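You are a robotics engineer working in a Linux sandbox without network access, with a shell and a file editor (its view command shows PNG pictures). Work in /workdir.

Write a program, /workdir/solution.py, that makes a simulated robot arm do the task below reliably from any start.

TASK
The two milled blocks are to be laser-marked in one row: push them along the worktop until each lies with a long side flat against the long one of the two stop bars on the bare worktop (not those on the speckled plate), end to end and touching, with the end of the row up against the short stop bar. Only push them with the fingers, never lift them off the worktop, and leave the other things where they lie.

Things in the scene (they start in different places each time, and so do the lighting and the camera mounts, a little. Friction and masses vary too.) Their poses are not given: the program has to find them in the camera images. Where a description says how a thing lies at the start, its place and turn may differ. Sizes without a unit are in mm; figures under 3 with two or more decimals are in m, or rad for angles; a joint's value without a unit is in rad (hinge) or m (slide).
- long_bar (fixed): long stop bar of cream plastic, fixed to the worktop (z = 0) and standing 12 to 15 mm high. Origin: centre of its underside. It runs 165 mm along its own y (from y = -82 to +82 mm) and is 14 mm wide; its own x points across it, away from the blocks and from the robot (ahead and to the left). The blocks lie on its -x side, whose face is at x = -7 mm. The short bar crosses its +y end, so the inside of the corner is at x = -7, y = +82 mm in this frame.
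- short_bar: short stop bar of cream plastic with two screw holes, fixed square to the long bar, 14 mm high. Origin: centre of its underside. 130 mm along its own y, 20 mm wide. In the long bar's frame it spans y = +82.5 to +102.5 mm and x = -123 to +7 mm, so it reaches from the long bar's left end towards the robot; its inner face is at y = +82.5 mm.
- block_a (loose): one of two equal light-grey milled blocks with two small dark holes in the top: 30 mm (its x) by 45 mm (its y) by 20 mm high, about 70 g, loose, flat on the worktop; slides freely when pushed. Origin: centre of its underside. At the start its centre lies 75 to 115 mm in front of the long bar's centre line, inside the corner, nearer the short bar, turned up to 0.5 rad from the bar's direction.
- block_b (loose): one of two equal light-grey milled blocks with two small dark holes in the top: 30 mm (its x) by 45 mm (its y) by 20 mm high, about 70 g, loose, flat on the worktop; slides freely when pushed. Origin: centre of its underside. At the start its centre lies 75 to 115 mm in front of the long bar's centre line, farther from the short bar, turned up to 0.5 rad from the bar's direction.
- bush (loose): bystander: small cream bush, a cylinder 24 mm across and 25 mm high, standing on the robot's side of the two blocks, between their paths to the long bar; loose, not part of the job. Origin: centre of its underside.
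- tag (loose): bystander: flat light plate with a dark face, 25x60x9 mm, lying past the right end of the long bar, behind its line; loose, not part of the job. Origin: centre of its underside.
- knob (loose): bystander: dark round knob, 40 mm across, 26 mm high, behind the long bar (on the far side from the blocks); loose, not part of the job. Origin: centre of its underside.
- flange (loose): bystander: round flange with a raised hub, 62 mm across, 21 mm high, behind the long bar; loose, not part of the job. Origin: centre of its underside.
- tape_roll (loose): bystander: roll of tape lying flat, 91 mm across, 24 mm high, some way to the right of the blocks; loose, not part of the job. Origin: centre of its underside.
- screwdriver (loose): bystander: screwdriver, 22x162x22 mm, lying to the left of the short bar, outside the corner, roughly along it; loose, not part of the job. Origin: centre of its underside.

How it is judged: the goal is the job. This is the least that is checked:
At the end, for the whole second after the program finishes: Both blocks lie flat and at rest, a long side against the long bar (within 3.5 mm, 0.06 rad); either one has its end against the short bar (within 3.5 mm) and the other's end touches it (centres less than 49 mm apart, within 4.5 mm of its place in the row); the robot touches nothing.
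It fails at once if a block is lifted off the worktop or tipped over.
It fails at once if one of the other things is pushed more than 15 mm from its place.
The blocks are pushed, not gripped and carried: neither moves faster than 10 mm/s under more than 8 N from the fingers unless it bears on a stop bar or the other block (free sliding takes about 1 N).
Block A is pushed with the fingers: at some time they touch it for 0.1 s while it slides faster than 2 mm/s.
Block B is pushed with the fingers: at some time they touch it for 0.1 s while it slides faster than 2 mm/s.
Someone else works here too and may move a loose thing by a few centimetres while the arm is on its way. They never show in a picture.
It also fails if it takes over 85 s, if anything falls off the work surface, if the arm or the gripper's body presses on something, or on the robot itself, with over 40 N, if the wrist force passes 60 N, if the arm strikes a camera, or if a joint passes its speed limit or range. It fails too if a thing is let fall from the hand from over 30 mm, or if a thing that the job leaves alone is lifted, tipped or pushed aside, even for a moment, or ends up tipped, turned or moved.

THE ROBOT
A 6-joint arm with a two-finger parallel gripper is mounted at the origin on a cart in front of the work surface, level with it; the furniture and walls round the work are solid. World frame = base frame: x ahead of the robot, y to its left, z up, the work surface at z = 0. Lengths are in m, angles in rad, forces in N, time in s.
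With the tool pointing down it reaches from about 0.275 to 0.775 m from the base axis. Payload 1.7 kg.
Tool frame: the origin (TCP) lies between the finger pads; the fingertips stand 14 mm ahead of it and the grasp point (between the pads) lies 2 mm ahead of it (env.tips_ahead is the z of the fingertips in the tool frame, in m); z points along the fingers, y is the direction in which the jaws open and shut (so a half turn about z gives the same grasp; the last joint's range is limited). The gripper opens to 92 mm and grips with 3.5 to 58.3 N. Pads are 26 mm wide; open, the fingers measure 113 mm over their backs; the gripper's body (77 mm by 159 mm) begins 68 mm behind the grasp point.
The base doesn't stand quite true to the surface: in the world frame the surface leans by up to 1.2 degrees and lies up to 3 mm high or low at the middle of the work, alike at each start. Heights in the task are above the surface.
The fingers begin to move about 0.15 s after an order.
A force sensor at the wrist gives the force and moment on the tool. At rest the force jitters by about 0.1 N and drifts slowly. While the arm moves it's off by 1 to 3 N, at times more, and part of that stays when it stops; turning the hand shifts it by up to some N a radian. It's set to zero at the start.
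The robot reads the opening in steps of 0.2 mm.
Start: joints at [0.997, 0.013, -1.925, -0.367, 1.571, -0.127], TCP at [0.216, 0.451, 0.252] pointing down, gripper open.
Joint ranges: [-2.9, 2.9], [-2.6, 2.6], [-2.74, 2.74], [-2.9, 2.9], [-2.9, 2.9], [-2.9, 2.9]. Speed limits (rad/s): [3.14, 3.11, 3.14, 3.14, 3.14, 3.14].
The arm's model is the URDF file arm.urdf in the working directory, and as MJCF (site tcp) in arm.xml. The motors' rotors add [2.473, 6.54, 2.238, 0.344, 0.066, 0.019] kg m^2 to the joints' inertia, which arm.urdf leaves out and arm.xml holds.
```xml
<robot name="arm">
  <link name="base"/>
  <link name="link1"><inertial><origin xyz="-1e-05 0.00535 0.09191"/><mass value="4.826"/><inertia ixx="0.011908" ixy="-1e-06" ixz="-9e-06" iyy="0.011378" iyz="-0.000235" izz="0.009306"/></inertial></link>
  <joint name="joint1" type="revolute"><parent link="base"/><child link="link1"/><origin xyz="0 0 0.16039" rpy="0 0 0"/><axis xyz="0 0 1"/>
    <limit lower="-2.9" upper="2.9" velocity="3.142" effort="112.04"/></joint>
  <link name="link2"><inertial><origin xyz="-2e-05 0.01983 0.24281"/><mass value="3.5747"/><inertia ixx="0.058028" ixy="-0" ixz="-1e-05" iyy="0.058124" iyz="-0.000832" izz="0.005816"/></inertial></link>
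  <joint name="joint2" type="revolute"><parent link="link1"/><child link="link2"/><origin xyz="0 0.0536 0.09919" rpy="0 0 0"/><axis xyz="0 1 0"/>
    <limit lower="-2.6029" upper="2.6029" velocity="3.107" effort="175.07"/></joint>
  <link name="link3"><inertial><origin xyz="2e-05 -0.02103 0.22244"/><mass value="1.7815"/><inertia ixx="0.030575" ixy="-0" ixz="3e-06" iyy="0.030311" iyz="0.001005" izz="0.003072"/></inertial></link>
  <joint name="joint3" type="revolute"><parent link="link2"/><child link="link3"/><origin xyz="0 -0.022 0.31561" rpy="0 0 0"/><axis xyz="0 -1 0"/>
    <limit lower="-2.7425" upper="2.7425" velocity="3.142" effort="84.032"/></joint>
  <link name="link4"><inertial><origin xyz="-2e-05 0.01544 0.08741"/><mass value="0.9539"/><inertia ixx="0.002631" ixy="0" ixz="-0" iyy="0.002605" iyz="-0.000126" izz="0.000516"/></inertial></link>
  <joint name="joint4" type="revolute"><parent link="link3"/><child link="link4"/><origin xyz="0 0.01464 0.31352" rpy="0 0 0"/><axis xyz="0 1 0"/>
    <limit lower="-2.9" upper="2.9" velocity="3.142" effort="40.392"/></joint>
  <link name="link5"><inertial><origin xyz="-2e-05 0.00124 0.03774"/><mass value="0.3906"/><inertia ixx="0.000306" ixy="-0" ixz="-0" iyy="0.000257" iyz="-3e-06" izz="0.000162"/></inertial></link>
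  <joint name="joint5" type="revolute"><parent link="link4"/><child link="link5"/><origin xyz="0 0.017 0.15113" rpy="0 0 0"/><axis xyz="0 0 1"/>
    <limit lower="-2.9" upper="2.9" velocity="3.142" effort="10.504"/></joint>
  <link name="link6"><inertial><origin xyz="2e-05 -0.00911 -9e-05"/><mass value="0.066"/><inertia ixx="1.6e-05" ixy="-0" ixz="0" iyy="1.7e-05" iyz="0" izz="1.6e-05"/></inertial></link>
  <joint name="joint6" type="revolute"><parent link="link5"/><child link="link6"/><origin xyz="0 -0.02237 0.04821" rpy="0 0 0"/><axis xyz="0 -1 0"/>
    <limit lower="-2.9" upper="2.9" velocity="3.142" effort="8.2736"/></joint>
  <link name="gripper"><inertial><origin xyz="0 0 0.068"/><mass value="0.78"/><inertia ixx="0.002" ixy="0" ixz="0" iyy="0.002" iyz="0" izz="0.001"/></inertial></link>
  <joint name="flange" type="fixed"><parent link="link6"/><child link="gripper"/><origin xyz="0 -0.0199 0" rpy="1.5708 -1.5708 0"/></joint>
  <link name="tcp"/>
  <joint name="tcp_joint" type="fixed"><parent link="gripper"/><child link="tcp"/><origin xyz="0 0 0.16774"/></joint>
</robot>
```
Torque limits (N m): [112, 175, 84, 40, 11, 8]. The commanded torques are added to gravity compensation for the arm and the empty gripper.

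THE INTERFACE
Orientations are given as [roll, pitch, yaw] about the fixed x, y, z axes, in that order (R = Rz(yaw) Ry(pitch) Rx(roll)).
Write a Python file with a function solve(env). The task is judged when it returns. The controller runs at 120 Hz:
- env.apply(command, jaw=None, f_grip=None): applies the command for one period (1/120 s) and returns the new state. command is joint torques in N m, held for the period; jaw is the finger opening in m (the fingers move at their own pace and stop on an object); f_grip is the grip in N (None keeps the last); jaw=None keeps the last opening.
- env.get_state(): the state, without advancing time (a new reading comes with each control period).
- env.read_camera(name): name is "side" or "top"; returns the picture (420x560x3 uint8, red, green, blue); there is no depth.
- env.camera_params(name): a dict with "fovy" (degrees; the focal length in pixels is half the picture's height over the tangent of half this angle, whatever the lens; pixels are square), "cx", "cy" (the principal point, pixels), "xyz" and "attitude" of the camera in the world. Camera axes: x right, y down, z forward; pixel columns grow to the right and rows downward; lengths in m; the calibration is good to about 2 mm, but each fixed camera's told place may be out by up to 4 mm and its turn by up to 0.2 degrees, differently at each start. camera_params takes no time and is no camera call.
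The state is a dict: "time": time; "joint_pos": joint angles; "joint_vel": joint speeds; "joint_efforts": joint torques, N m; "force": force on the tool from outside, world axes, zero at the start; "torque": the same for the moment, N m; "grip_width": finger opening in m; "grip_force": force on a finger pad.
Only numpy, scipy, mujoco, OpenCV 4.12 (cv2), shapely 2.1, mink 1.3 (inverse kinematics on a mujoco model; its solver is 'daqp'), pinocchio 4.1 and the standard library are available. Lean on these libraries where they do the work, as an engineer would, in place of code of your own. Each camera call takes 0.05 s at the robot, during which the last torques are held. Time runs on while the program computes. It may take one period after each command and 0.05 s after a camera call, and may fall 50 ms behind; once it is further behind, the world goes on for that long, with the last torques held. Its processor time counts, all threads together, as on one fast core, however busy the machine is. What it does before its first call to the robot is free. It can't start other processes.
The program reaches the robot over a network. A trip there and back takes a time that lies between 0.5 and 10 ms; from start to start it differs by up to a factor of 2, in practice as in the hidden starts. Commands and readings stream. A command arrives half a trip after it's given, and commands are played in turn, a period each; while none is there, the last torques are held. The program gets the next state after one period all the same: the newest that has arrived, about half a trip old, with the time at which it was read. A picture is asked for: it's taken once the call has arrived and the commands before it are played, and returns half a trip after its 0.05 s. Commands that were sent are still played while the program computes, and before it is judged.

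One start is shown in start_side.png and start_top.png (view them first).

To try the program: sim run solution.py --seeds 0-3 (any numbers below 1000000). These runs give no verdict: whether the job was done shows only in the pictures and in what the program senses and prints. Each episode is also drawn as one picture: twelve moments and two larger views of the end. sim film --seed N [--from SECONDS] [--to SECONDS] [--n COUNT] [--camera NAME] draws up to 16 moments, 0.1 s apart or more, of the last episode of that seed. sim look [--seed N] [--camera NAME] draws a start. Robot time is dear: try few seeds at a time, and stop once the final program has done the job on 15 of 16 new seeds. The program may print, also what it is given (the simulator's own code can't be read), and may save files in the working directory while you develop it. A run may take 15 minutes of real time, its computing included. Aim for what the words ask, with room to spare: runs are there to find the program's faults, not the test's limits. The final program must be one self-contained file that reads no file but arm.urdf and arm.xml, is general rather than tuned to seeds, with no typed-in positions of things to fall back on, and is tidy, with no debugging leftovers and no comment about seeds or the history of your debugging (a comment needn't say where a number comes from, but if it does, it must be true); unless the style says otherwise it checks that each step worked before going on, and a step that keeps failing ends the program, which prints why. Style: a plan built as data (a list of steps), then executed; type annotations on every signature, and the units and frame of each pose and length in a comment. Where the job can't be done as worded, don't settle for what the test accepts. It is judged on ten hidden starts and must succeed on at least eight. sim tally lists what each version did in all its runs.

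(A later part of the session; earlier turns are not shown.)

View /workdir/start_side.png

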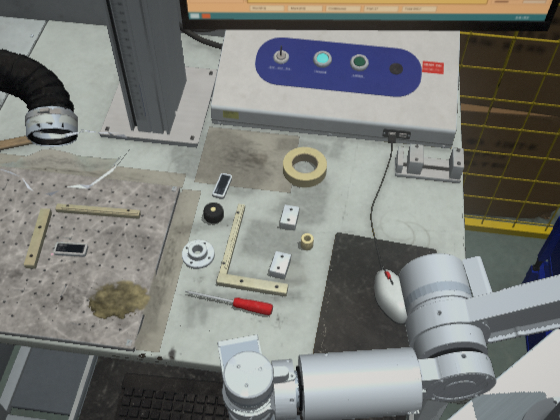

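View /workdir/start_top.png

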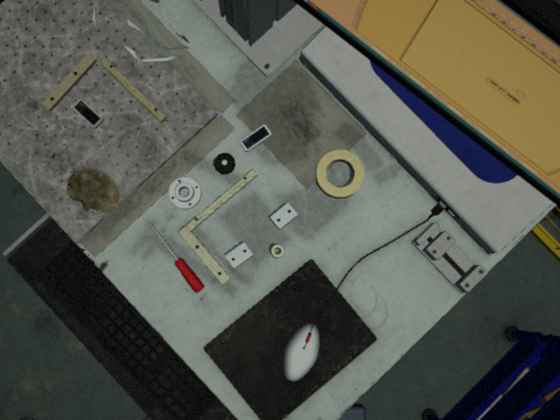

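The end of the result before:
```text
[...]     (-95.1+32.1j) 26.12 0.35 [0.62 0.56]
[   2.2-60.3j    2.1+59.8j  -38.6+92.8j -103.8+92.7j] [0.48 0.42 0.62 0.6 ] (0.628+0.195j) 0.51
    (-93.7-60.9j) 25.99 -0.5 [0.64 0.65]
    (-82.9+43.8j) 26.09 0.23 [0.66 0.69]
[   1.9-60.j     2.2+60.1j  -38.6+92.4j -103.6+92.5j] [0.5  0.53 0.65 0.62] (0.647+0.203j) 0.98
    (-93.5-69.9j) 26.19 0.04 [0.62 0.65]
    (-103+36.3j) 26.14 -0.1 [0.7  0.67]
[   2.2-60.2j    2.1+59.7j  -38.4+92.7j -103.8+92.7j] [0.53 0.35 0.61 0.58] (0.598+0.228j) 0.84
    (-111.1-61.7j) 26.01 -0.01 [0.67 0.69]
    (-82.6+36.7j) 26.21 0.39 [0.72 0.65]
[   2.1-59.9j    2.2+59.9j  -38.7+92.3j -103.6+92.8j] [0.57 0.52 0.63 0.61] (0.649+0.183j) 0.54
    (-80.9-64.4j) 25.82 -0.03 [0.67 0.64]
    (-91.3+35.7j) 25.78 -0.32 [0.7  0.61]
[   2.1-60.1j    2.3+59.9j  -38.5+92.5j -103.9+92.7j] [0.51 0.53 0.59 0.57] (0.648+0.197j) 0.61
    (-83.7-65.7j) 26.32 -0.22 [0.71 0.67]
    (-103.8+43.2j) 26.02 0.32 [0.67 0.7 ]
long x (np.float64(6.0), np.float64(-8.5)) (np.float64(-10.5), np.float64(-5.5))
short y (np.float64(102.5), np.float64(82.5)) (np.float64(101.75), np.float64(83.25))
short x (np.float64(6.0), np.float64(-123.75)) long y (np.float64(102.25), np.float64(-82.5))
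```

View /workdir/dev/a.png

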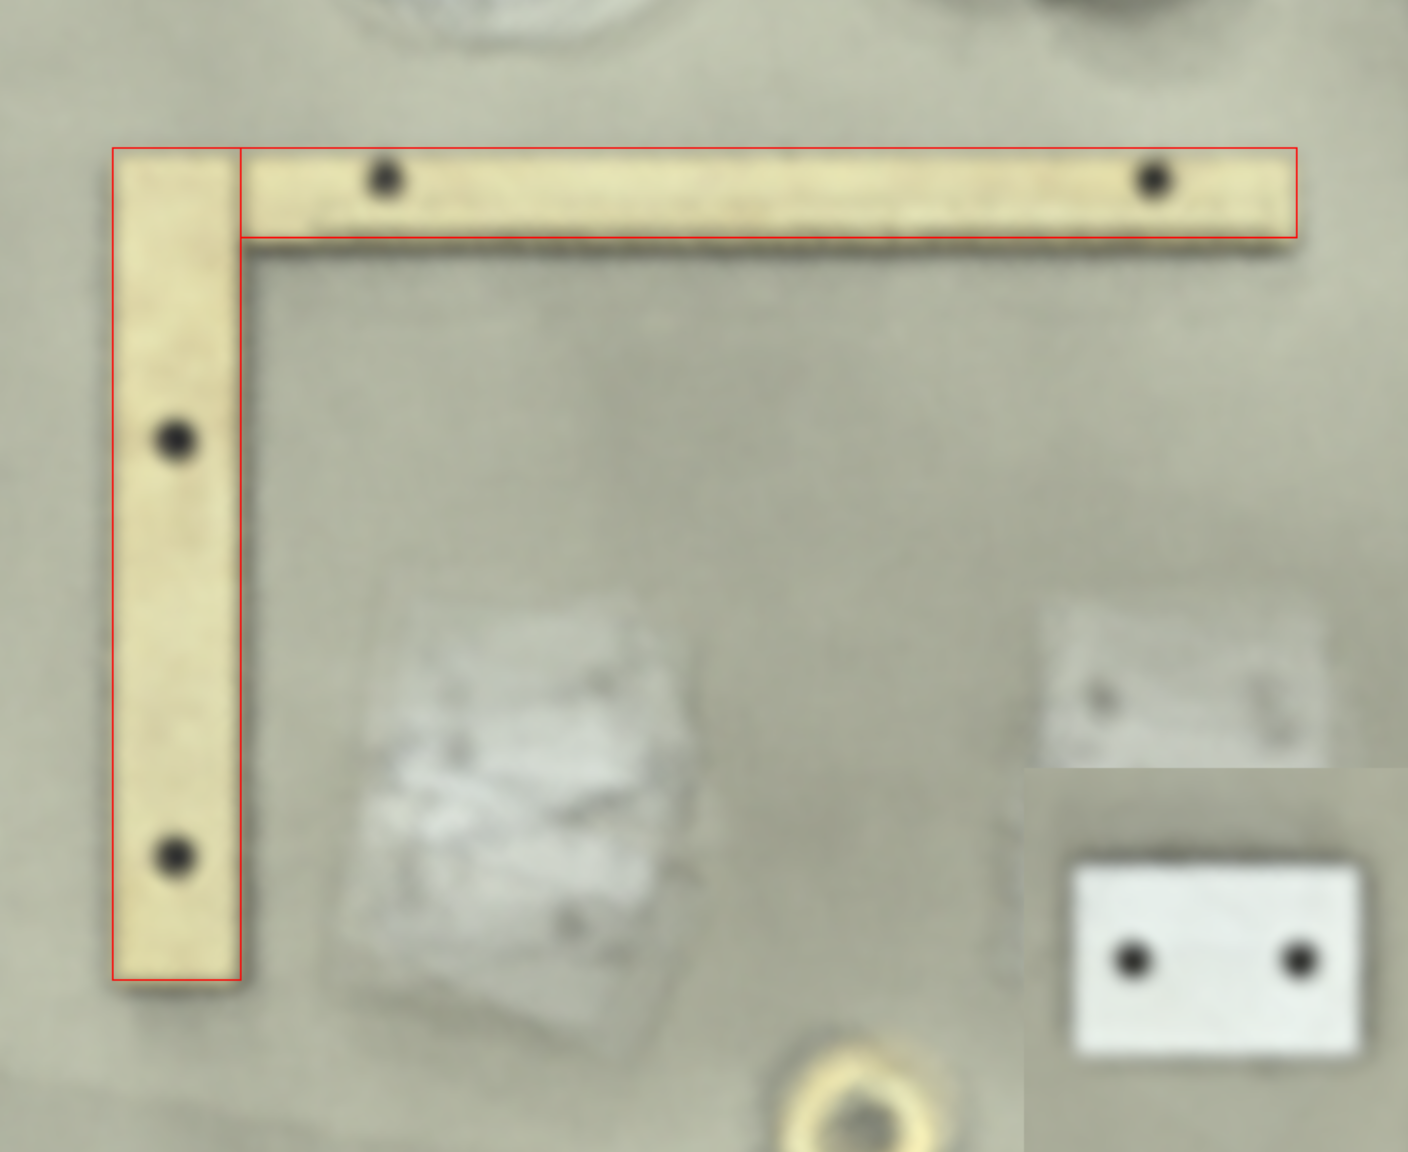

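```bash
cd /workdir; cat > solution.py <<'E'
"""Push two milled blocks into a row in the corner of two stop bars.

The top camera finds the bars and the blocks by their dark holes. The fingers touch both bars
to take out the camera's mounting error. Each block is then pushed to the long bar and slid
along it, with a fresh look before every step. The steps are listed in PLAN.

Units: m, rad, s, N. A point in the plane is a complex number x + iy. Frames:
  world  the robot's base frame;
  bar    the long bar's frame: x across it away from the blocks, y along it towards the
         short bar, z up from the worktop.
"""
from __future__ import annotations

from collections import Counter, deque
from dataclasses import dataclass
from itertools import combinations, permutations, product
from typing import Any, Iterator, Protocol, Sequence

import cv2
import mink
import mujoco
import numpy as np
import shapely
from scipy.interpolate import PchipInterpolator
from scipy.spatial.transform import Rotation

# The scene (m, bar frame).
LONG_FACE = -0.007                  # x of the long bar's inner face
SHORT_FACE = 0.0825                 # y of the short bar's inner face
BAR_HEIGHT = 0.014
BAR_HOLES = np.array([-0.038 + 0.0925j, -0.103 + 0.0925j,   # short bar, as measured in pictures
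                      0.003 - 0.060j, 0.003 + 0.060j])      # long bar, likewise
SHORT_BAR = shapely.box(-0.123, SHORT_FACE, 0.007, 0.1025)
# The bars and the ground behind them, where the tag, knob, flange and screwdriver lie.
OUT_OF_BOUNDS = shapely.union_all([SHORT_BAR, shapely.box(LONG_FACE, -0.4, 0.2, 0.3),
                                   shapely.box(-0.4, 0.1025, 0.2, 0.3)])
BLOCK_HALF = (0.015, 0.0225)        # half sizes along the block's own x and y
BLOCK_HEIGHT = 0.020
BLOCK_HOLE_PITCH = 0.026            # between the block's two holes, as measured in pictures
ROW_X = LONG_FACE - BLOCK_HALF[0]   # x of the centres in the finished row
ROW_Y = (SHORT_FACE - BLOCK_HALF[1], SHORT_FACE - 3 * BLOCK_HALF[1])    # and their y
SEATED_GAP = 0.0012                 # widest gap that counts as touching
SEATED_TURN = 0.03                  # rad, largest turn that counts as flat

# The fingers push with their flat narrow sides (m; heights are of the tips above the worktop).
FINGER_HALF_DEPTH = 0.013           # along the push
FINGER_THICKNESS = 0.0105           # of one finger, across the push
SPREAD = 0.012                      # opening that gives a wide two-point push
LEAN = 0.05                         # rad; the hand leans back so that only the tips touch
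PUSH_HEIGHT = 0.007
HOVER_HEIGHT = 0.040
LOOK_HEIGHT = 0.080
LOOK_SPOTS = (-0.27 + 0j, -0.29 + 0.10j, -0.29 - 0.08j)     # bar frame; the camera sees past the hand
RUN_UP = 0.004                      # gap between fingers and block on the way down
OVERTRAVEL = 0.002                  # how far a press may go past the expected stop
MIN_CLEARANCE = 0.003
GOOD_CLEARANCE = 0.012
MAX_CURVATURE = 30.0                # 1/m, of a block's path
CAMERA_ERROR = 0.014                # largest believable offset between camera and touch

# Speeds (m/s), forces (N) and times (s).
TRAVEL_SPEED, PUSH_SPEED, DESCENT_SPEED, CREEP_SPEED = 0.30, 0.045, 0.04, 0.010
TURN_SPEED = 1.6                    # rad/s
TOUCH_FORCE, BUMP_FORCE = 4.0, 7.0
DT = 1 / 120
LAST_START = 75.0                   # no step is begun later than this
MAX_TRIES = 4                       # per step


class Failure(Exception):
    """The job cannot go on; the message says why."""


@dataclass(frozen=True)
class Pose:
    """A pose in the plane."""
    at: complex     # m, in the parent frame
    yaw: float      # rad, from the parent frame's x

    def outward(self, local: Any) -> Any:
        """Points (m) in this pose's frame -> the parent frame."""
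        return self.at + local * np.exp(1j * self.yaw)

    def inward(self, parent: Any) -> Any:
        """Points (m) in the parent frame -> this pose's frame."""
        return (parent - self.at) * np.exp(-1j * self.yaw)


@dataclass(frozen=True)
class Ring:
    """The top face of a round bystander (m)."""
    name: str
    bore_radius: float
    radius: float
    height: float


BYSTANDERS = (Ring("bush", 0.0065, 0.012, 0.025), Ring("roll of tape", 0.027, 0.0455, 0.024))


@dataclass(frozen=True)
class Scene:
    """The loose things in front of the bars (m and rad, bar frame)."""
    blocks: tuple[Pose, ...]                    # the one nearer the short bar first
    discs: tuple[tuple[complex, float], ...]    # centre and radius of each bystander


def half_turn_wrap(angle: float) -> float:
    """The angle (rad) brought within a quarter turn of zero by half turns."""
    return (angle + np.pi / 2) % np.pi - np.pi / 2


# ------------------------------------------------------------------------------------ vision

class Picture:
    """The mean of a few pictures from the top camera, with that camera's geometry."""

    def __init__(self, frames: Sequence[np.ndarray], params: dict[str, Any]) -> None:
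        self.rgb = np.mean(frames, axis=0, dtype=np.float32)
        self.eye = np.asarray(params["xyz"])    # m, world
        self.axes = Rotation.from_euler("xyz", params["attitude"]).as_matrix()
        self.focal = self.rgb.shape[0] / 2 / np.tan(np.radians(params["fovy"]) / 2)     # pixels
        self.centre = complex(params["cx"], params["cy"])                               # pixels

    def to_world(self, pixels: np.ndarray, height: float) -> np.ndarray:
        """Pixels (column + i row) -> points (m, world) at the height (m, world)."""
        flat = (pixels - self.centre) / self.focal
        rays = np.c_[flat.real, flat.imag, np.ones(len(flat))] @ self.axes.T
        hits = self.eye + rays * ((height - self.eye[2]) / rays[:, 2:])
        return hits[:, 0] + 1j * hits[:, 1]

    def colours_at(self, points: np.ndarray, height: float) -> np.ndarray:
        """The colours at a grid of points (m, world) at the height (m, world)."""
        xyz = np.dstack([points.real, points.imag, np.full(points.shape, height)])
        seen = (xyz - self.eye) @ self.axes
        pixels = self.centre + self.focal * (seen[..., 0] + 1j * seen[..., 1]) / seen[..., 2]
        return sample(self.rgb, pixels)

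    def holes(self, height: float) -> tuple[np.ndarray, np.ndarray]:
        """Small dark spots: their places (m, world) at the height (m), and their contrast (0..1)."""
        grey = self.rgb.mean(axis=2)
        soft = cv2.GaussianBlur(grey, (0, 0), 1.1)
        xx, yy = cv2.Sobel(soft, -1, 2, 0, ksize=1), cv2.Sobel(soft, -1, 0, 2, ksize=1)
        xy = cv2.Sobel(soft, -1, 1, 1) / 4
        # The Hessian's smaller eigenvalue is large at a spot, but not along a line or an edge.
        spot = ((xx + yy) / 2 - np.hypot((xx - yy) / 2, xy)) / (cv2.blur(soft, (7, 7)) + 20)
        peaks = (spot == cv2.dilate(spot, np.ones((5, 5)))) & (spot > 0.025)
        row, col = np.argwhere(peaks[1:-1, 1:-1]).T + 1
        peak = spot[row, col]
        pixels = (col + vertex(spot[row, col - 1], peak, spot[row, col + 1])
                  + 1j * (row + vertex(spot[row - 1, col], peak, spot[row + 1, col])))
        rim = sample(grey, pixels[:, None] + 2.6 * np.exp(2j * np.pi * np.arange(12) / 12))
        contrast = (rim.min(axis=1) - grey[row, col]) / (rim.mean(axis=1) + 10)
        keep = contrast > 0.15
        return self.to_world(pixels[keep], height), contrast[keep]


def sample(image: np.ndarray, pixels: np.ndarray) -> np.ndarray:
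    """The image interpolated at a grid of pixels (column + i row)."""
    return cv2.remap(image, pixels.real.astype(np.float32), pixels.imag.astype(np.float32),
                     cv2.INTER_LINEAR, borderMode=cv2.BORDER_REPLICATE)


def vertex(before: np.ndarray, peak: np.ndarray, after: np.ndarray) -> np.ndarray:
    """Offset (pixels) of the top of the parabola through three neighbouring values."""
    return 0.5 * (before - after) / (before + after - 2 * peak - 1e-9)


def find_bars(picture: Picture) -> Pose:
    """The long bar's pose (world, as the camera has it), from the four holes of the two bars."""
    holes, _ = picture.holes(BAR_HEIGHT)
    holes = holes[abs(holes) < 0.8]     # the bars on the speckled plate are out of reach
    pitch, pattern = BAR_HOLES[1] - BAR_HOLES[0], BAR_HOLES - BAR_HOLES.mean()
    best, least = None, 0.0015
    for first, second in permutations(holes, 2):
        turn = (second - first) / pitch
        if abs(abs(turn) - 1) > 0.04 or not 0 < np.angle(turn) < np.pi / 2:
            continue
        expected = first + turn * (BAR_HOLES - BAR_HOLES[0])
        found = holes[abs(expected[:, None] - holes).argmin(axis=1)]
        yaw = float(np.angle(np.vdot(pattern, found)))
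        pose = Pose(found.mean() - BAR_HOLES.mean() * np.exp(1j * yaw), yaw)
        misfit = abs(pose.outward(BAR_HOLES) - found).max()
        if misfit < least:
            best, least = pose, misfit
    if best is None:
        raise Failure("the stop bars are not to be seen")
    return best


def find_blocks(picture: Picture, bar: Pose) -> tuple[Pose, ...]:
    """Both blocks' poses (bar frame), given the bar's pose (world) in the same camera."""
    holes, contrast = picture.holes(BLOCK_HEIGHT)
    holes = bar.inward(holes)
    inside = np.flatnonzero((-0.22 < holes.real) & (holes.real < LONG_FACE)
                            & (-0.18 < holes.imag) & (holes.imag < SHORT_FACE))
    pairs = []
    for i, j in combinations(inside, 2):
        span = holes[j] - holes[i]
        misfit = abs(abs(span) - BLOCK_HOLE_PITCH)
        if misfit < 0.0015:
            pose = Pose((holes[i] + holes[j]) / 2, half_turn_wrap(np.angle(span) - np.pi / 2))
            pairs.append((contrast[i] + contrast[j] - 100 * misfit, pose))
    options = [(p + q, (a, b)) for (p, a), (q, b) in combinations(pairs, 2)
               if min(p, q) > 0.5 and abs(a.at - b.at) > 1.9 * BLOCK_HALF[0]]
    if not options:
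        raise Failure("the two blocks are not to be seen")
    blocks = max(options, key=lambda option: option[0])[1]
    return tuple(sorted(blocks, key=lambda block: -block.at.imag))


def find_ring(picture: Picture, bar: Pose, ring: Ring, blocks: Sequence[Pose]) -> complex:
    """The centre (m, bar frame) of a cream ring, brighter than its bore and its surroundings."""
    step = ring.radius / 10     # m per cell
    grid = np.arange(-0.27, 0.06, step)[:, None] + 1j * np.arange(-0.33, SHORT_FACE + 0.01, step)
    cream = picture.colours_at(bar.outward(grid), ring.height) @ np.float32([0.7, 0.6, -0.3])
    cream = cv2.GaussianBlur(np.log(np.maximum(cream, 0) + 20), (0, 0), 0.6)

    def shifted(offset: complex) -> np.ndarray:
        """The map as seen at an offset (m, bar frame) from each cell."""
        return np.roll(cream, (-round(offset.real / step), -round(offset.imag / step)), (0, 1))

    score = np.zeros(grid.shape)
    spokes = np.exp(2j * np.pi * np.arange(16) / 16)
    for spoke in spokes:
        beside = np.maximum(shifted(0.65 * ring.bore_radius * spoke), shifted(1.18 * ring.radius * spoke))
        face = shifted((ring.bore_radius + ring.radius) / 2 * spoke)
        score += np.clip((face - beside) / 0.08, -1, 1) / len(spokes)
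    score = cv2.GaussianBlur(score, (0, 0), 0.8)
    score[grid.real > LONG_FACE + ring.radius] = -1
    for block in blocks:
        local = block.inward(grid)
        score[(abs(local.real) < BLOCK_HALF[0] + 0.006) & (abs(local.imag) < BLOCK_HALF[1] + 0.006)] = -1
    if score.max() < 0.3:
        raise Failure(f"the {ring.name} is not to be seen")
    near_top = (abs(grid - grid.flat[score.argmax()]) < 3 * step) & (score > 0.8 * score.max())
    return complex(grid[near_top].mean())


def find_scene(picture: Picture, bar: Pose) -> Scene:
    """The loose things (bar frame), given the bar's pose (world) in the same camera."""
    blocks = find_blocks(picture, bar)
    return Scene(blocks, tuple((find_ring(picture, bar, ring, blocks), ring.radius) for ring in BYSTANDERS))


# ----------------------------------------------------------------------------- push planning

@dataclass(frozen=True)
class Push:
    """One stroke of the fingers (m and rad, bar frame)."""
    points: np.ndarray      # midpoints of the fingertips: set-down, behind the block, ..., end
    headings: np.ndarray    # the direction of the push at each point
    opening: float          # of the fingers
    to_stop: bool           # the stroke ends by pressing the block against a stop
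    cost: float             # lower is safer; infinite if the stroke is ruled out


def rectangles(centres: Any, yaws: Any, half_x: float, half_y: float) -> np.ndarray:
    """Polygons of given centres (m), yaws (rad) and half sizes (m), in the centres' frame."""
    corners = np.array([1, -1, -1, 1]) * half_x + 1j * np.array([1, 1, -1, -1]) * half_y
    placed = np.reshape(centres, (-1, 1)) + np.exp(1j * np.reshape(yaws, (-1, 1))) * corners
    return shapely.polygons(np.dstack([placed.real, placed.imag]))


def fingerprints(points: Any, headings: Any, opening: float) -> np.ndarray:
    """Outlines of the fingertips at the points (m, bar frame) and headings (rad)."""
    return rectangles(points, headings, FINGER_HALF_DEPTH, FINGER_THICKNESS + opening / 2)


def clearance(shapes: np.ndarray, scene: Scene) -> np.ndarray:
    """Distance (m) from each shape (bar frame) to the nearest loose thing of the scene."""
    gaps = [shapely.distance(shapes, shapely.Point(at.real, at.imag)) - radius for at, radius in scene.discs]
    gaps += [shapely.distance(shapes, rectangles(b.at, b.yaw, *BLOCK_HALF)) for b in scene.blocks]
    return np.min(gaps, axis=0)


def crowding(gap: float) -> float:
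    """The cost of passing a thing at a gap (m)."""
    return np.inf if gap < MIN_CLEARANCE else 10 * max(0.0, 1 - gap / GOOD_CLEARANCE) ** 2


def stroke(block: Pose, others: Scene, face: int, end: Pose, to_stop: bool,
           opening: float = 0.0, shift: float = 0.0, skew: float = 0.0) -> Push:
    """The push that steers a block like a cart, along a cubic curve, and what it costs.

    block is in the bar frame, and is pushed in the direction `face` quarter turns from its x.
    end is its centre and the direction of the push when the stroke ends (bar frame).
    The fingers, `opening` (m) apart, stand `shift` (m) left of the middle of the face. They
    may start `skew` (rad) out of square with it: the block then turns itself square to them.
    """
    depth, width = BLOCK_HALF[face % 2], BLOCK_HALF[1 - face % 2]   # m, half sizes
    half_span = FINGER_THICKNESS + opening / 2                      # m, of the fingers
    first, last = np.exp(1j * (block.yaw + face * np.pi / 2 - skew)), np.exp(1j * end.yaw)
    # A skewed block drifts sideways as it squares up; the fingers meet it halfway.
    drift = -0.01 * skew    # m, half the drift
    start = block.at + 1j * first * drift
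    if skew:
        end = Pose(end.at + 1j * last * drift, end.yaw)
    third = abs(end.at - start) / 3
    curve = np.polynomial.Polynomial([start, 3 * third * first,
                                      3 * (end.at - start) - 3 * third * (2 * first + last),
                                      2 * (start - end.at) + 3 * third * (first + last)])
    along = np.linspace(0, 1, 15)
    centres, tangents = curve(along), curve.deriv()(along)
    headings = np.unwrap(np.angle(tangents))
    bend = np.max(abs(np.diff(headings) / np.diff(centres)))        # 1/m
    points = centres + np.exp(1j * headings) * (1j * shift - depth - FINGER_HALF_DEPTH)
    protrusion = depth * (np.cos(skew) - 1) + width * abs(np.sin(skew))     # m, of the rear corner
    points = np.r_[points[0] - first * (protrusion + RUN_UP), points]
    finger_headings = np.r_[headings[0], headings]

    # The block stays flat on the fingers while the line of force passes well between their edges.
    hold = half_span - abs(shift) - bend * depth ** 2
    if bend > MAX_CURVATURE or hold < 0.004:
        return Push(points, finger_headings, opening, to_stop, np.inf)
    fingers = fingerprints(points, finger_headings, opening)
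    unsquared = np.clip(1 - abs(centres - start) / 0.04, 0, 1)
    bodies = rectangles(centres + 1j * first * drift * (1 - 2 * unsquared),
                        headings + skew * unsquared, depth, width)
    body_gaps = clearance(bodies, others)
    bounds = shapely.area(shapely.intersection(bodies[::2], SHORT_BAR if to_stop else OUT_OF_BOUNDS))
    cost = (crowding(clearance(fingers, others).min())
            + 0.5 * crowding(shapely.distance(fingers, OUT_OF_BOUNDS).min())
            + (crowding(body_gaps.min()) if body_gaps.min() < body_gaps[0] - 0.0005 else 0.0)
            + (np.inf if bounds.max() > 5e-5 else 4e4 * bounds.max())
            + 2 * (bend / MAX_CURVATURE) ** 2 + 0.01 / hold + 3 * abs(skew))
    return Push(points, finger_headings, opening, to_stop, cost)


def without(scene: Scene, index: int) -> Scene:
    """The scene with one block left out."""
    return Scene(scene.blocks[:index] + scene.blocks[index + 1:], scene.discs)


def direct_push(block: Pose, others: Scene, place_y: float) -> Push:
    """The best single push of a block (bar frame) to the long bar, short of its place (y, m)."""
    stances = [(SPREAD, 0.0, 0.0), (SPREAD, 0.005, 0.0), (SPREAD, -0.005, 0.0),
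               (0.0, 0.0, 0.0), (0.0, 0.003, 0.0), (0.0, -0.003, 0.0)]      # opening, shift, skew
    stances += [(SPREAD, 0.0, skew) for skew in (block.yaw / 2, block.yaw) if abs(skew) < 0.55]
    end_x = max(ROW_X, block.at.real + 0.0005)
    ends_y = [y for y in block.at.imag + 0.006 * np.arange(-5, 9) if -0.065 < y < place_y - 0.004]
    if block.at.imag >= place_y - 0.004:
        ends_y.append(block.at.imag)
    best, least = Push(np.empty(0), np.empty(0), 0.0, True, np.inf), np.inf
    for y, stance in product(ends_y, stances):
        push = stroke(block, others, 0, Pose(complex(end_x, y), 0.0), True, *stance)
        total = push.cost + 10 * abs(place_y - 0.008 - y)
        if total < least:
            best, least = push, total
    return best


def nudges(block: Pose, others: Scene) -> Iterator[tuple[Push, Pose]]:
    """Short straight pushes on any face of a block, each with the pose it leaves (bar frame)."""
    for face, length in product(range(4), (0.012, 0.025, 0.045)):
        heading = block.yaw + face * np.pi / 2
        end = Pose(block.at + length * np.exp(1j * heading), heading)
        push = min((stroke(block, others, face, end, False, 0.0, shift) for shift in (0.0, 0.004, -0.004)),
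                   key=lambda option: option.cost)
        if np.isfinite(push.cost):
            yield push, Pose(end.at, block.yaw)


def plan_to_long_bar(scene: Scene, index: int) -> Push:
    """The push that takes a block to the long bar or, if it is hemmed in, to a better start."""
    block, others = scene.blocks[index], without(scene, index)
    best = direct_push(block, others, ROW_Y[index])
    least, extra_stroke = best.cost, 4.0
    if least > extra_stroke + 2:
        for push, after in nudges(block, others):
            if push.cost + extra_stroke < least:
                total = push.cost + extra_stroke + direct_push(after, others, ROW_Y[index]).cost
                if total < least:
                    best, least = push, total
    if not np.isfinite(least):
        raise Failure("there is no room to push the block without disturbing something else")
    return best


def plan_slide(scene: Scene, index: int) -> Push:
    """The push that slides a block along the long bar to its place in the row."""
    block = scene.blocks[index]
    behind = BLOCK_HALF[1] + FINGER_HALF_DEPTH
    # The fingers edge towards the bar as they go, so that their drag keeps the block on it.
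    start = complex(ROW_X - 0.003, block.at.imag - behind)
    end = complex(ROW_X - 0.001, max(ROW_Y[index], block.at.imag + 0.0005) - behind)
    points, headings = np.array([start - 1j * RUN_UP, start, end]), np.full(3, np.pi / 2)
    cost = crowding(clearance(fingerprints(points[:2], headings[:2], 0.0), without(scene, index)).min())
    if not np.isfinite(cost):
        raise Failure("there is no room for the fingers at the end of the block")
    return Push(points, headings, 0.0, True, cost)


# ------------------------------------------------------------------------------------ motion

class Arm:
    """Torque control of the hand along paths.

    A hand pose is [x, y, z, yaw, lean]: the midpoint of the fingertips (m, world), the direction
    of the tool's x (rad, world), and how far the fingers point that way from straight down (rad).
    """
    STIFFNESS, DAMPING, INTEGRAL = 500.0, 32.0, 2500.0      # per unit inertia: 1/s^2, 1/s, 1/s^3
    FRICTION = np.array([4.4, 7.2, 2.3, 1.15, 0.32, 0.40])  # N m, a little under what was measured

    def __init__(self, env: Any) -> None:
        self.model = mujoco.MjModel.from_xml_path("arm.xml")
        self.model.opt.gravity[:] = 0       # the robot compensates gravity itself
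        self.data = mujoco.MjData(self.model)
        self.reference = mink.Configuration(self.model)
        self.task = mink.FrameTask("tcp", "site", position_cost=1.0, orientation_cost=0.3)
        self.task.set_target_from_configuration(self.reference)
        mink.solve_ik(self.reference, [self.task], DT, "daqp", 1e-8)    # loads the solver in free time
        self.env = env
        self.state = env.get_state()
        self.forces: deque[np.ndarray] = deque([self.state["force"]], maxlen=5)
        self.opening = 0.0      # m, ordered
        self.halt()

    @property
    def force(self) -> np.ndarray:
        """The smoothed force on the hand (N, world)."""
        return np.mean(self.forces, axis=0)

    def halt(self) -> None:
        """Drop the current motion and aim at where the arm is."""
        self.reference.update(self.state["joint_pos"])
        self.velocity = np.zeros(6)     # rad/s, of the reference
        self.integral = np.zeros(6)     # rad s
        tool = self.reference.get_transform_frame_to_world("tcp", "site")
        axes = tool.rotation().as_matrix()
        tips = tool.translation() + self.env.tips_ahead * axes[:, 2]
        self.pose = np.r_[tips, np.arctan2(axes[1, 0], axes[0, 0]), np.arcsin(axes[2, 0])]

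    def send(self, torque: np.ndarray) -> None:
        """Apply joint torques (N m) for one period."""
        self.state = self.env.apply(torque, jaw=self.opening, f_grip=15.0)
        self.forces.append(self.state["force"])

    def servo(self, pose: np.ndarray) -> None:
        """Track a hand pose for one period."""
        turn = mink.SO3.from_rpy_radians(np.pi, -pose[4], pose[3])
        tcp = pose[:3] - self.env.tips_ahead * turn.as_matrix()[:, 2]
        self.task.set_target(mink.SE3.from_rotation_and_translation(turn, tcp))
        error = self.reference.q - self.state["joint_pos"]
        velocity = mink.solve_ik(self.reference, [self.task], DT, "daqp", 1e-8)
        self.reference.integrate_inplace(velocity, DT)
        self.integral += error * DT
        self.data.qpos[:], self.data.qvel[:] = self.state["joint_pos"], velocity
        self.data.qacc[:] = (np.clip((velocity - self.velocity) / DT, -10, 10) + self.STIFFNESS * error
                             + self.DAMPING * (velocity - self.state["joint_vel"])
                             + self.INTEGRAL * self.integral)
        mujoco.mj_inverse(self.model, self.data)
        self.velocity, self.pose = velocity, pose
        self.send(self.data.qfrc_inverse + self.FRICTION * np.tanh(velocity / 0.003))

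    def hold(self, seconds: float) -> None:
        """Keep the hand where it is aimed."""
        for _ in range(round(seconds / DT)):
            self.servo(self.pose)

    def rest(self) -> None:
        """Stand on the joints' friction alone, so that the program may pause."""
        self.hold(0.1)
        for _ in range(3):
            self.send(np.zeros(6))
        self.halt()

    def move(self, poses: Sequence[np.ndarray], speed: float, max_force: float = np.inf) -> bool:
        """Pass through hand poses at a speed (m/s); False if stopped by a force (N) that arose."""
        knots = np.vstack([self.pose, *poses])
        legs = np.diff(knots, axis=0)
        times = np.r_[0, np.cumsum(np.maximum(np.linalg.norm(legs[:, :3], axis=1) / speed,
                                              np.linalg.norm(legs[:, 3:], axis=1) / TURN_SPEED) + 1e-6)]
        ramp = np.hanning(round((0.12 + 1.2 * speed) / DT))
        progress = np.cumsum(np.convolve(np.ones(int(times[-1] / DT) + 1), ramp))
        unloaded = self.force
        for pose in PchipInterpolator(times, knots)(times[-1] * progress / progress[-1]):
            self.servo(pose)
            if np.linalg.norm(self.force - unloaded) > max_force:
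                self.halt()
                return False
        return True

    def feel(self, pose: np.ndarray) -> bool:
        """Creep towards a hand pose; True if something firm is met, where the hand then stays."""
        self.hold(0.08)
        unloaded = self.force
        while not self.move([pose], CREEP_SPEED, TOUCH_FORCE):
            self.hold(0.08)
            if np.linalg.norm(self.force - unloaded) > 0.6 * TOUCH_FORCE:
                return True
        return False


class Cell:
    """The arm, the top camera and what is known of the work."""

    def __init__(self, env: Any) -> None:
        self.arm = Arm(env)
        self.env = env
        self.bar_seen = find_bars(self.picture())   # world, as the camera has it
        self.bar = self.bar_seen                    # world, corrected by touch
        self.worktop: float | None = None           # m, world z, once it has been touched
        self.touched: set[TouchBar] = set()

    def picture(self) -> Picture:
        """A picture from above, with the arm at rest."""
        self.arm.rest()
        return Picture([self.env.read_camera("top") for _ in range(3)], self.env.camera_params("top"))

    def hand(self, at: complex, height: float, heading: float, flips: int = 0, lean: float = LEAN) -> np.ndarray:
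        """The hand pose for tips at a point and height (m, bar frame) facing a heading (rad, bar frame).

        The hand is turned back by `flips` half turns, which leaves the same outline on the worktop.
        """
        tips = self.bar.outward(at)
        return np.array([tips.real, tips.imag, (self.worktop or 0.0) + height,
                         self.bar.yaw + heading - flips * np.pi, lean * (-1) ** flips])

    def tips(self) -> complex:
        """Where the fingertips are aimed (m, bar frame)."""
        return self.bar.inward(complex(*self.arm.pose[:2]))

    def offset(self, step: complex = 0j, rise: float = 0.0) -> np.ndarray:
        """The current hand pose, shifted by a step and a rise (m, bar frame)."""
        step *= np.exp(1j * self.bar.yaw)
        return self.arm.pose + [step.real, step.imag, rise, 0.0, 0.0]

    def look(self) -> Scene:
        """Draw the hand back and find the loose things, from another spot if the view is poor."""
        for spot in LOOK_SPOTS:
            self.arm.move([self.hand(spot, LOOK_HEIGHT, 0.0)], TRAVEL_SPEED)
            try:
                return find_scene(self.picture(), self.bar_seen)
            except Failure as failure:
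                reason = str(failure)
        raise Failure(reason)

    def set_down(self, at: complex, heading: float, flips: int, opening: float, height: float) -> bool:
        """Lower the tips to a point and height (m, bar frame); False if something is in the way."""
        self.arm.opening = opening
        self.arm.move([self.hand(at, HOVER_HEIGHT, heading, flips)], TRAVEL_SPEED)
        self.arm.hold(0.15)
        return self.arm.move([self.hand(at, height, heading, flips)], DESCENT_SPEED, BUMP_FORCE)

    def withdraw(self, back: complex = 0j) -> None:
        """Step back (m, bar frame) from what the fingers touch, then rise clear of the work."""
        if back:
            self.arm.move([self.offset(back)], PUSH_SPEED)
        self.arm.move([self.offset(rise=(self.worktop or 0.0) + HOVER_HEIGHT - self.arm.pose[2])], 0.15)

    def push(self, push: Push) -> str | None:
        """Carry out a push; returns what went wrong, if anything."""
        flips = wrist_flips(push.headings[0])
        if not self.set_down(push.points[0], push.headings[0], flips, push.opening, PUSH_HEIGHT):
            self.withdraw()
            return "the fingers came down on something"
        points, forward = push.points.copy(), np.exp(1j * push.headings[-1])
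        # A push to a stop covers its last few millimetres by feel.
        keep = ((points[-1] - points) / forward).real > 0.003 if push.to_stop else np.ones(len(points), bool)
        path = [self.hand(at, PUSH_HEIGHT, heading, flips) for at, heading in zip(points[keep], push.headings[keep])]
        if push.to_stop:
            path.append(self.hand(points[-1] - 0.002 * forward, PUSH_HEIGHT, push.headings[-1], flips))
        free = all(self.arm.move(leg, PUSH_SPEED, BUMP_FORCE) for leg in (path[1:2], path[2:]) if leg)
        if free and push.to_stop:
            self.arm.feel(self.offset((0.002 + OVERTRAVEL) * forward))
        self.withdraw(-0.003 * forward)
        return None if free else "the block met resistance on the way"


def wrist_flips(heading: float) -> int:
    """Half turns to take off a heading (rad, bar frame) to keep the wrist mid-range."""
    return round((heading + 0.3) / np.pi)


# ---------------------------------------------------------------------------------- the plan

class Step(Protocol):
    """One entry of the plan."""
    name: str

    def done(self, cell: Cell, scene: Scene) -> bool:
        """Whether the step's aim is met."""

    def run(self, cell: Cell, scene: Scene) -> str | None:
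        """Make one try; returns what went wrong, if anything."""


def on_long_bar(block: Pose) -> bool:
    """Whether a block (bar frame) lies with a long side flat against the long bar."""
    return ROW_X - block.at.real < SEATED_GAP and abs(block.yaw) < SEATED_TURN


@dataclass(frozen=True)
class TouchBar:
    """Touch a bar's inner face (and the worktop, the first time) and correct the bar's pose."""
    name: str
    heading: float                  # rad, bar frame: from the fingers towards the face
    face: tuple[complex, complex]   # m, bar frame: the stretch of the face that may be touched

    def done(self, cell: Cell, scene: Scene) -> bool:
        return self in cell.touched

    def free_spot(self, scene: Scene) -> complex:
        """Where (m, bar frame) the fingers have most room to come down in front of the face."""
        spots = np.linspace(*self.face, 25) - np.exp(1j * self.heading) * (FINGER_HALF_DEPTH + CAMERA_ERROR)
        gaps = np.minimum(clearance(fingerprints(spots, self.heading, 0.0), scene), 0.025)
        if gaps.max() < MIN_CLEARANCE:
            raise Failure("there is no room for the fingers in front of the bar")
        return spots[np.argmax(gaps - 1e-3 * abs(spots - spots.mean()))]

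    def run(self, cell: Cell, scene: Scene) -> str | None:
        spot, forward = self.free_spot(scene), np.exp(1j * self.heading)
        height = PUSH_HEIGHT if cell.worktop is not None else 0.009
        if not cell.set_down(spot, self.heading, wrist_flips(self.heading), 0.0, height):
            cell.withdraw()
            return "the fingers came down on something"
        if cell.worktop is None:
            if not cell.arm.feel(cell.offset(rise=-2 * height)):
                cell.withdraw()
                return "the worktop was not felt"
            cell.worktop = cell.arm.pose[2] - FINGER_HALF_DEPTH * np.sin(LEAN)
            cell.arm.move([cell.offset(rise=PUSH_HEIGHT)], DESCENT_SPEED)
        met = cell.arm.feel(cell.offset(2 * CAMERA_ERROR * forward))
        miss = ((cell.tips() - self.face[0]) / forward).real + FINGER_HALF_DEPTH    # m
        cell.withdraw(-0.003 * forward)
        if not met or abs(miss) > CAMERA_ERROR - 0.002:
            return "the bar was not felt where it was seen"
        cell.bar = Pose(cell.bar.outward(miss * forward), cell.bar.yaw)
        cell.touched.add(self)
        return None


@dataclass(frozen=True)
class PushToLongBar:
    """Push a block until a long side lies flat against the long bar."""
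    name: str
    index: int      # the block's place in the row, from the short bar

    def done(self, cell: Cell, scene: Scene) -> bool:
        return on_long_bar(scene.blocks[self.index])

    def run(self, cell: Cell, scene: Scene) -> str | None:
        return cell.push(plan_to_long_bar(scene, self.index))


@dataclass(frozen=True)
class SlideHome:
    """Slide a block along the long bar until the row is closed up to the short bar."""
    name: str
    index: int      # the block's place in the row, from the short bar

    def done(self, cell: Cell, scene: Scene) -> bool:
        first, second = scene.blocks
        end_gap = ROW_Y[0] - first.at.imag
        middle_gap = first.at.imag - second.at.imag - 2 * BLOCK_HALF[1]
        if self.index == 0:
            # With no room for the fingers between the two, the second block pushes the first home.
            return end_gap < SEATED_GAP or (on_long_bar(second) and middle_gap < 0.036)
        return max(end_gap, middle_gap) < SEATED_GAP

    def run(self, cell: Cell, scene: Scene) -> str | None:
        return cell.push(plan_slide(scene, self.index))


PLAN: list[Step] = [
    TouchBar("touch the long bar", 0.0, (LONG_FACE - 0.055j, LONG_FACE + 0.050j)),
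    TouchBar("touch the short bar", np.pi / 2, (-0.028 + 1j * SHORT_FACE, -0.110 + 1j * SHORT_FACE)),
    PushToLongBar("push the first block to the long bar", 0),
    SlideHome("slide the first block to the short bar", 0),
    PushToLongBar("push the second block to the long bar", 1),
    SlideHome("slide the second block up to the first", 1),
]


def execute(plan: Sequence[Step], cell: Cell) -> None:
    """Look, run the first step whose aim is not met, and repeat until a look finds all met."""
    tries: Counter[str] = Counter()
    trouble: dict[str, str | None] = {}
    while True:
        scene = cell.look()
        step = next((step for step in plan if not step.done(cell, scene)), None)
        if step is None:
            return
        now = cell.arm.state["time"]
        if tries[step.name] == MAX_TRIES:
            raise Failure(f"could not {step.name} in {MAX_TRIES} tries: "
                          f"{trouble[step.name] or 'the block is not seen in place'}")
        if now > LAST_START:
            raise Failure(f"no time is left to {step.name}")
        tries[step.name] += 1
        trouble[step.name] = step.run(cell, scene)
        print(f"{now:5.1f} s  {step.name}: {trouble[step.name] or 'carried out'}")


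def solve(env: Any) -> None:
    """Do the job, or print why it stopped."""
    try:
        execute(PLAN, Cell(env))
        print("Done: both blocks are seen in a row in the corner.")
    except Failure as failure:
        print(f"Stopped: {failure}.")
E
cat > dev/tv.py <<'E'
import sys,pickle,glob,time,numpy as np,cv2; sys.path.insert(0,'.')
import solution as S
T=[]
for fn in sorted(glob.glob('data/g_*')):
    d=pickle.load(open(fn,'rb'));t=time.process_time();P=S.Picture(d['top'],d['top_p']);bar=S.find_bars(P);t1=time.process_time();sc=S.find_scene(P,bar);t2=time.process_time()
    ps=[S.plan_to_long_bar(sc,0),S.plan_to_long_bar(S.Scene((S.Pose(S.ROW_X+.06j,0),sc.blocks[1]),sc.discs),1)]
    print([np.round(c*1e3) for c,r in sc.discs],'%.2f %.2f %.2f'%(t1-t,t2-t1,time.process_time()-t2),[(round(p.cost,1),p.opening,p.to_stop) for p in ps])
    g=np.arange(.04,-.23,-.0007)[:,None]+1j*np.arange(.12,-.26,-.0007);im=(P.colours_at(bar.outward(g),.022)*1.4).clip(0,255).astype('u1')
    px=lambda z:(int((.12-z.imag)/.0007),int((.04-z.real)/.0007))
    for c,r in sc.discs: cv2.circle(im,px(c),int(r/.0007),(255,0,0))
    def poly(p,col): cv2.polylines(im,[np.array([px(complex(*q)) for q in p.exterior.coords])],1,col)
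    for b in sc.blocks: poly(S.rectangles(b.at,b.yaw,*S.BLOCK_HALF)[0],(255,0,0))
    for p in ps:
        for q in S.fingerprints(p.points,p.headings,p.opening)[::5]: poly(q,(0,0,255))
    T.append(im)
cv2.imwrite('dev/a.png',np.vstack([np.hstack(T[i:i+4]) for i in(0,4,8)])[...,::-1])
E
python dev/tv.py
```

View /workdir/dev/a.png

```text
[np.complex128(-148-15j), np.complex128(-129-200j)] 0.03 0.05 0.15 [(np.float64(0.6), 0.012, True), (np.float64(1.0), 0.012, True)]
[np.complex128(-148-17j), np.complex128(-113-198j)] 0.02 0.05 0.13 [(np.float64(0.7), 0.012, True), (np.float64(1.2), 0.012, True)]
[np.complex128(-146-13j), np.complex128(-108-205j)] 0.03 0.07 0.17 [(np.float64(0.8), 0.012, True), (np.float64(1.1), 0.012, True)]
[np.complex128(-143-16j), np.complex128(-107-204j)] 0.03 0.05 0.15 [(np.float64(0.8), 0.012, True), (np.float64(0.6), 0.012, True)]
[np.complex128(-149-13j), np.complex128(-126-199j)] 0.03 0.05 0.11 [(np.float64(0.7), 0.012, True), (np.float64(0.7), 0.012, True)]
[np.complex128(-145-13j), np.complex128(-118-196j)] 0.02 0.05 0.16 [(np.float64(0.6), 0.012, True), (np.float64(0.7), 0.012, True)]
[np.complex128(-144-14j), np.complex128(-122-194j)] 0.02 0.04 0.12 [(np.float64(1.1), 0.012, True), (np.float64(0.9), 0.012, True)]
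[np.complex128(-141-18j), np.complex128(-112-194j)] 0.02 0.04 0.08 [(np.float64(0.7), 0.012, True), (np.float64(2.5), 0.012, True)]
[np.complex128(-146-14j), np.complex128(-127-187j)] 0.03 0.05 0.15 [(np.float64(0.7), 0.012, True), (np.float64(0.7), 0.012, True)]
[np.complex128(-149-14j), np.complex128(-125-187j)] 0.03 0.07 0.13 [(np.float64(0.8), 0.012, True), (np.float64(0.6), 0.012, True)]
[np.complex128(-145-13j), np.complex128(-121-203j)] 0.02 0.04 0.15 [(np.float64(0.7), 0.012, True), (np.float64(0.6), 0.012, True)]
[np.complex128(-148-16j), np.complex128(-113-197j)] 0.03 0.05 0.10 [(np.float64(0.7), 0.012, True), (np.float64(1.5), 0.012, True)]
```

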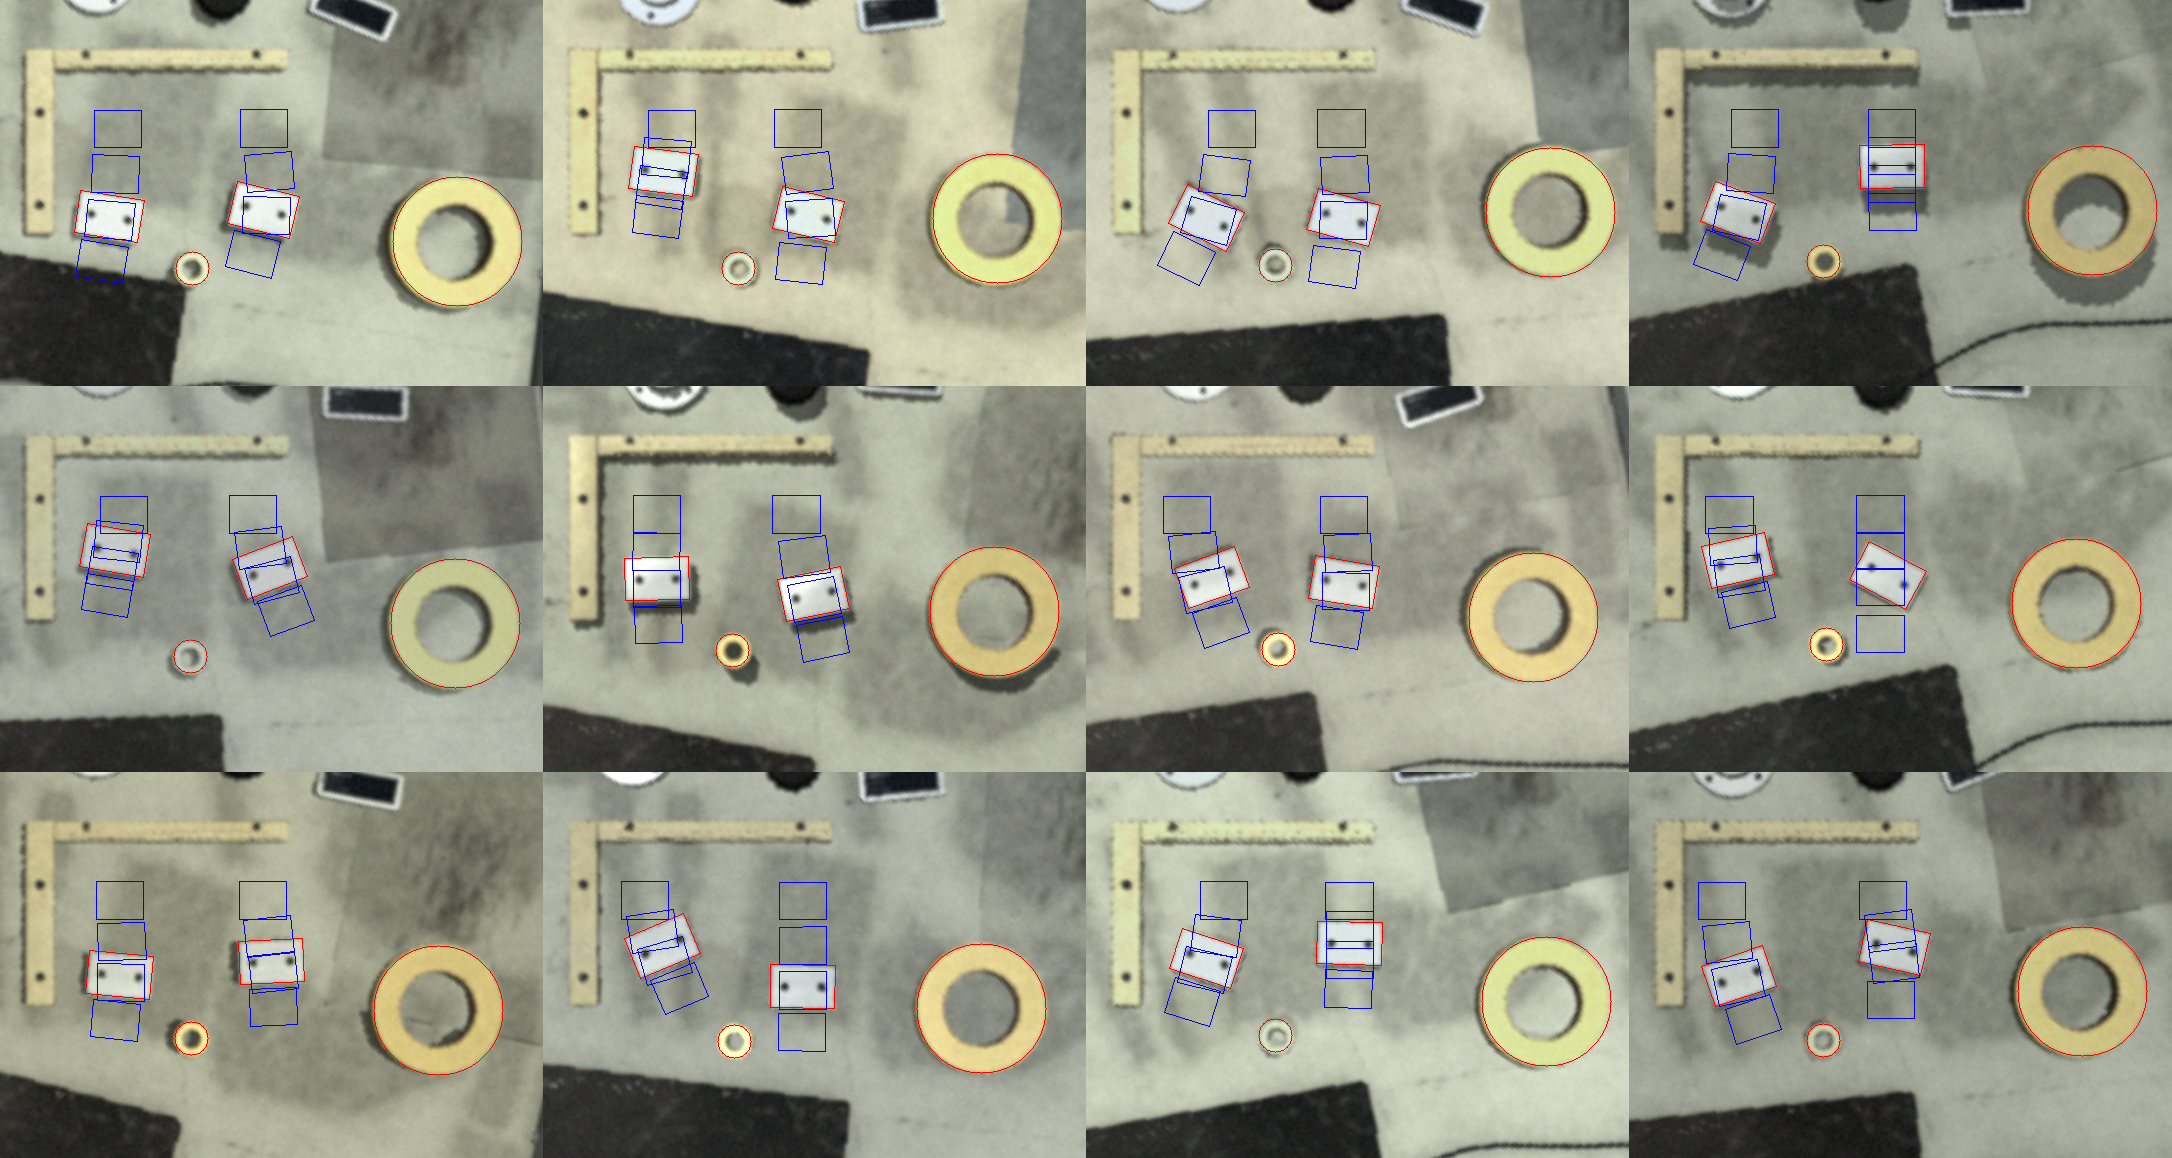

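```bash
cd /workdir; cat > dev/wrap.txt <<'E'

import pickle as _pk
_L=[];_P=[];_solve=solve;_send=Arm.send;_look=Cell.look;_feel=Arm.feel;_pic=Cell.picture;_push=Cell.push;_C=[]
def send(self,t):
    _send(self,t); s=self.state
    _L.append(np.r_[s['time'],self.pose,self.reference.q,s['joint_pos'],s['force'],t,self.velocity,s['grip_width']])
def look(self):
    sc=_look(self); _C[:]=[self]
    print('      look %.1f'%self.arm.state['time'],[(round(b.at.real*1e3,1).item(),round(b.at.imag*1e3,1).item(),round(float(b.yaw),3)) for b in sc.blocks],[complex(np.round(c*1e3)) for c,r in sc.discs]); return sc
def feel(self,p):
    f0=self.force;r=_feel(self,p); print('      feel',r,'left %.1f'%(np.linalg.norm(p[:3]-self.pose[:3])*1e3),np.round(self.force-f0,1)); return r
def pic(self):
    p=_pic(self);_P.append(p.rgb.astype('f2'));return p
def push(self,p):
    print('      push cost %.1f open %.3f stop %s'%(p.cost,p.opening,p.to_stop),np.round(p.points[[0,-1]]*1e3),round(p.headings[0],2));return _push(self,p)
Arm.send=send;Cell.look=look;Arm.feel=feel;Cell.picture=pic;Cell.push=push
def solve(env):
    _solve(env); p=env.camera_params('top')
    if _C: c=_C[0];print('      worktop',round(c.worktop*1e3,2),'bar',np.round(c.bar.at,3),'offset',np.round((c.bar.at-c.bar_seen.at)*1e3,1))
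    _pk.dump((np.array(_L),_P,p),open('data/r_%d.pkl'%int(p['xyz'][0]*1e7),'wb'))
E
cat solution.py dev/wrap.txt > dev/logged.py; sim run dev/logged.py --seeds 0-1
```

```text
seed 0: stopped at 85.00 s: out of time (85.0 s)
  peaks (forces smoothed over 0.04 s; joint_speed as a share of its limit): {'wrist_N': 15.79, 'joint_speed': 0.63}
  printed:
          look 2.4 [(-82.2, 43.7, 0.23), (-92.7, -61.0, -0.494)] [(-141-18j), (-111-194j)]
          feel True left 12.3 [-11.   -2.5  11.8]
          feel True left 16.6 [-8.1 -3.   7.2]
      2.4 s  touch the long bar: carried out
          look 9.7 [(-82.2, 43.7, 0.231), (-92.7, -61.0, -0.494)] [(-141-18j), (-112-193j)]
seed 1: stopped at 85.00 s: out of time (85.0 s, 0.05 s of it while the program computed)
  peaks (forces smoothed over 0.04 s; joint_speed as a share of its limit): {'wrist_N': 12.4, 'joint_speed': 0.67}
  printed:
          look 2.8 [(-102.2, 36.1, -0.092), (-92.5, -70.0, 0.043)] [(-146-14j), (-127-187j)]
          feel True left 12.1 [-8.3 -1.6  9.3]
          feel True left 16.4 [-2.  -1.5  1.7]
      2.8 s  touch the long bar: carried out
          look 10.1 [(-102.2, 36.1, -0.092), (-92.4, -70.0, 0.042)] [(-146-14j), (-127-187j)]
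          feel True left 18.4 [ 2.  -0.3 -1.3]
     10.1 s  touch the short bar: carried out
          look 16.7 [(-102.2, 36.1, -0.092), (-92.5, -70.0, 0.043)] [(-146-14j), (-127-187j)]
          push cost 0.7 open 0.012 stop True [-134.+39.j  -50.+36.j] -0.09
          feel True left 2.0 [-1.9 -2.1  3.2]
     16.7 s  push the first block to the long bar: carried out
          look 24.0 [(-21.9, 36.4, -0.001), (-92.5, -70.0, 0.042)] [(-146-14j), (-127-187j)]
          push cost 0.0 open 0.000 stop True [-25. -3.j -23.+25.j] 1.57
seed 0 drawn, picture: /workdir/pics/film_15_0.png
seed 1 drawn, picture: /workdir/pics/film_15_1.png
2 run
```

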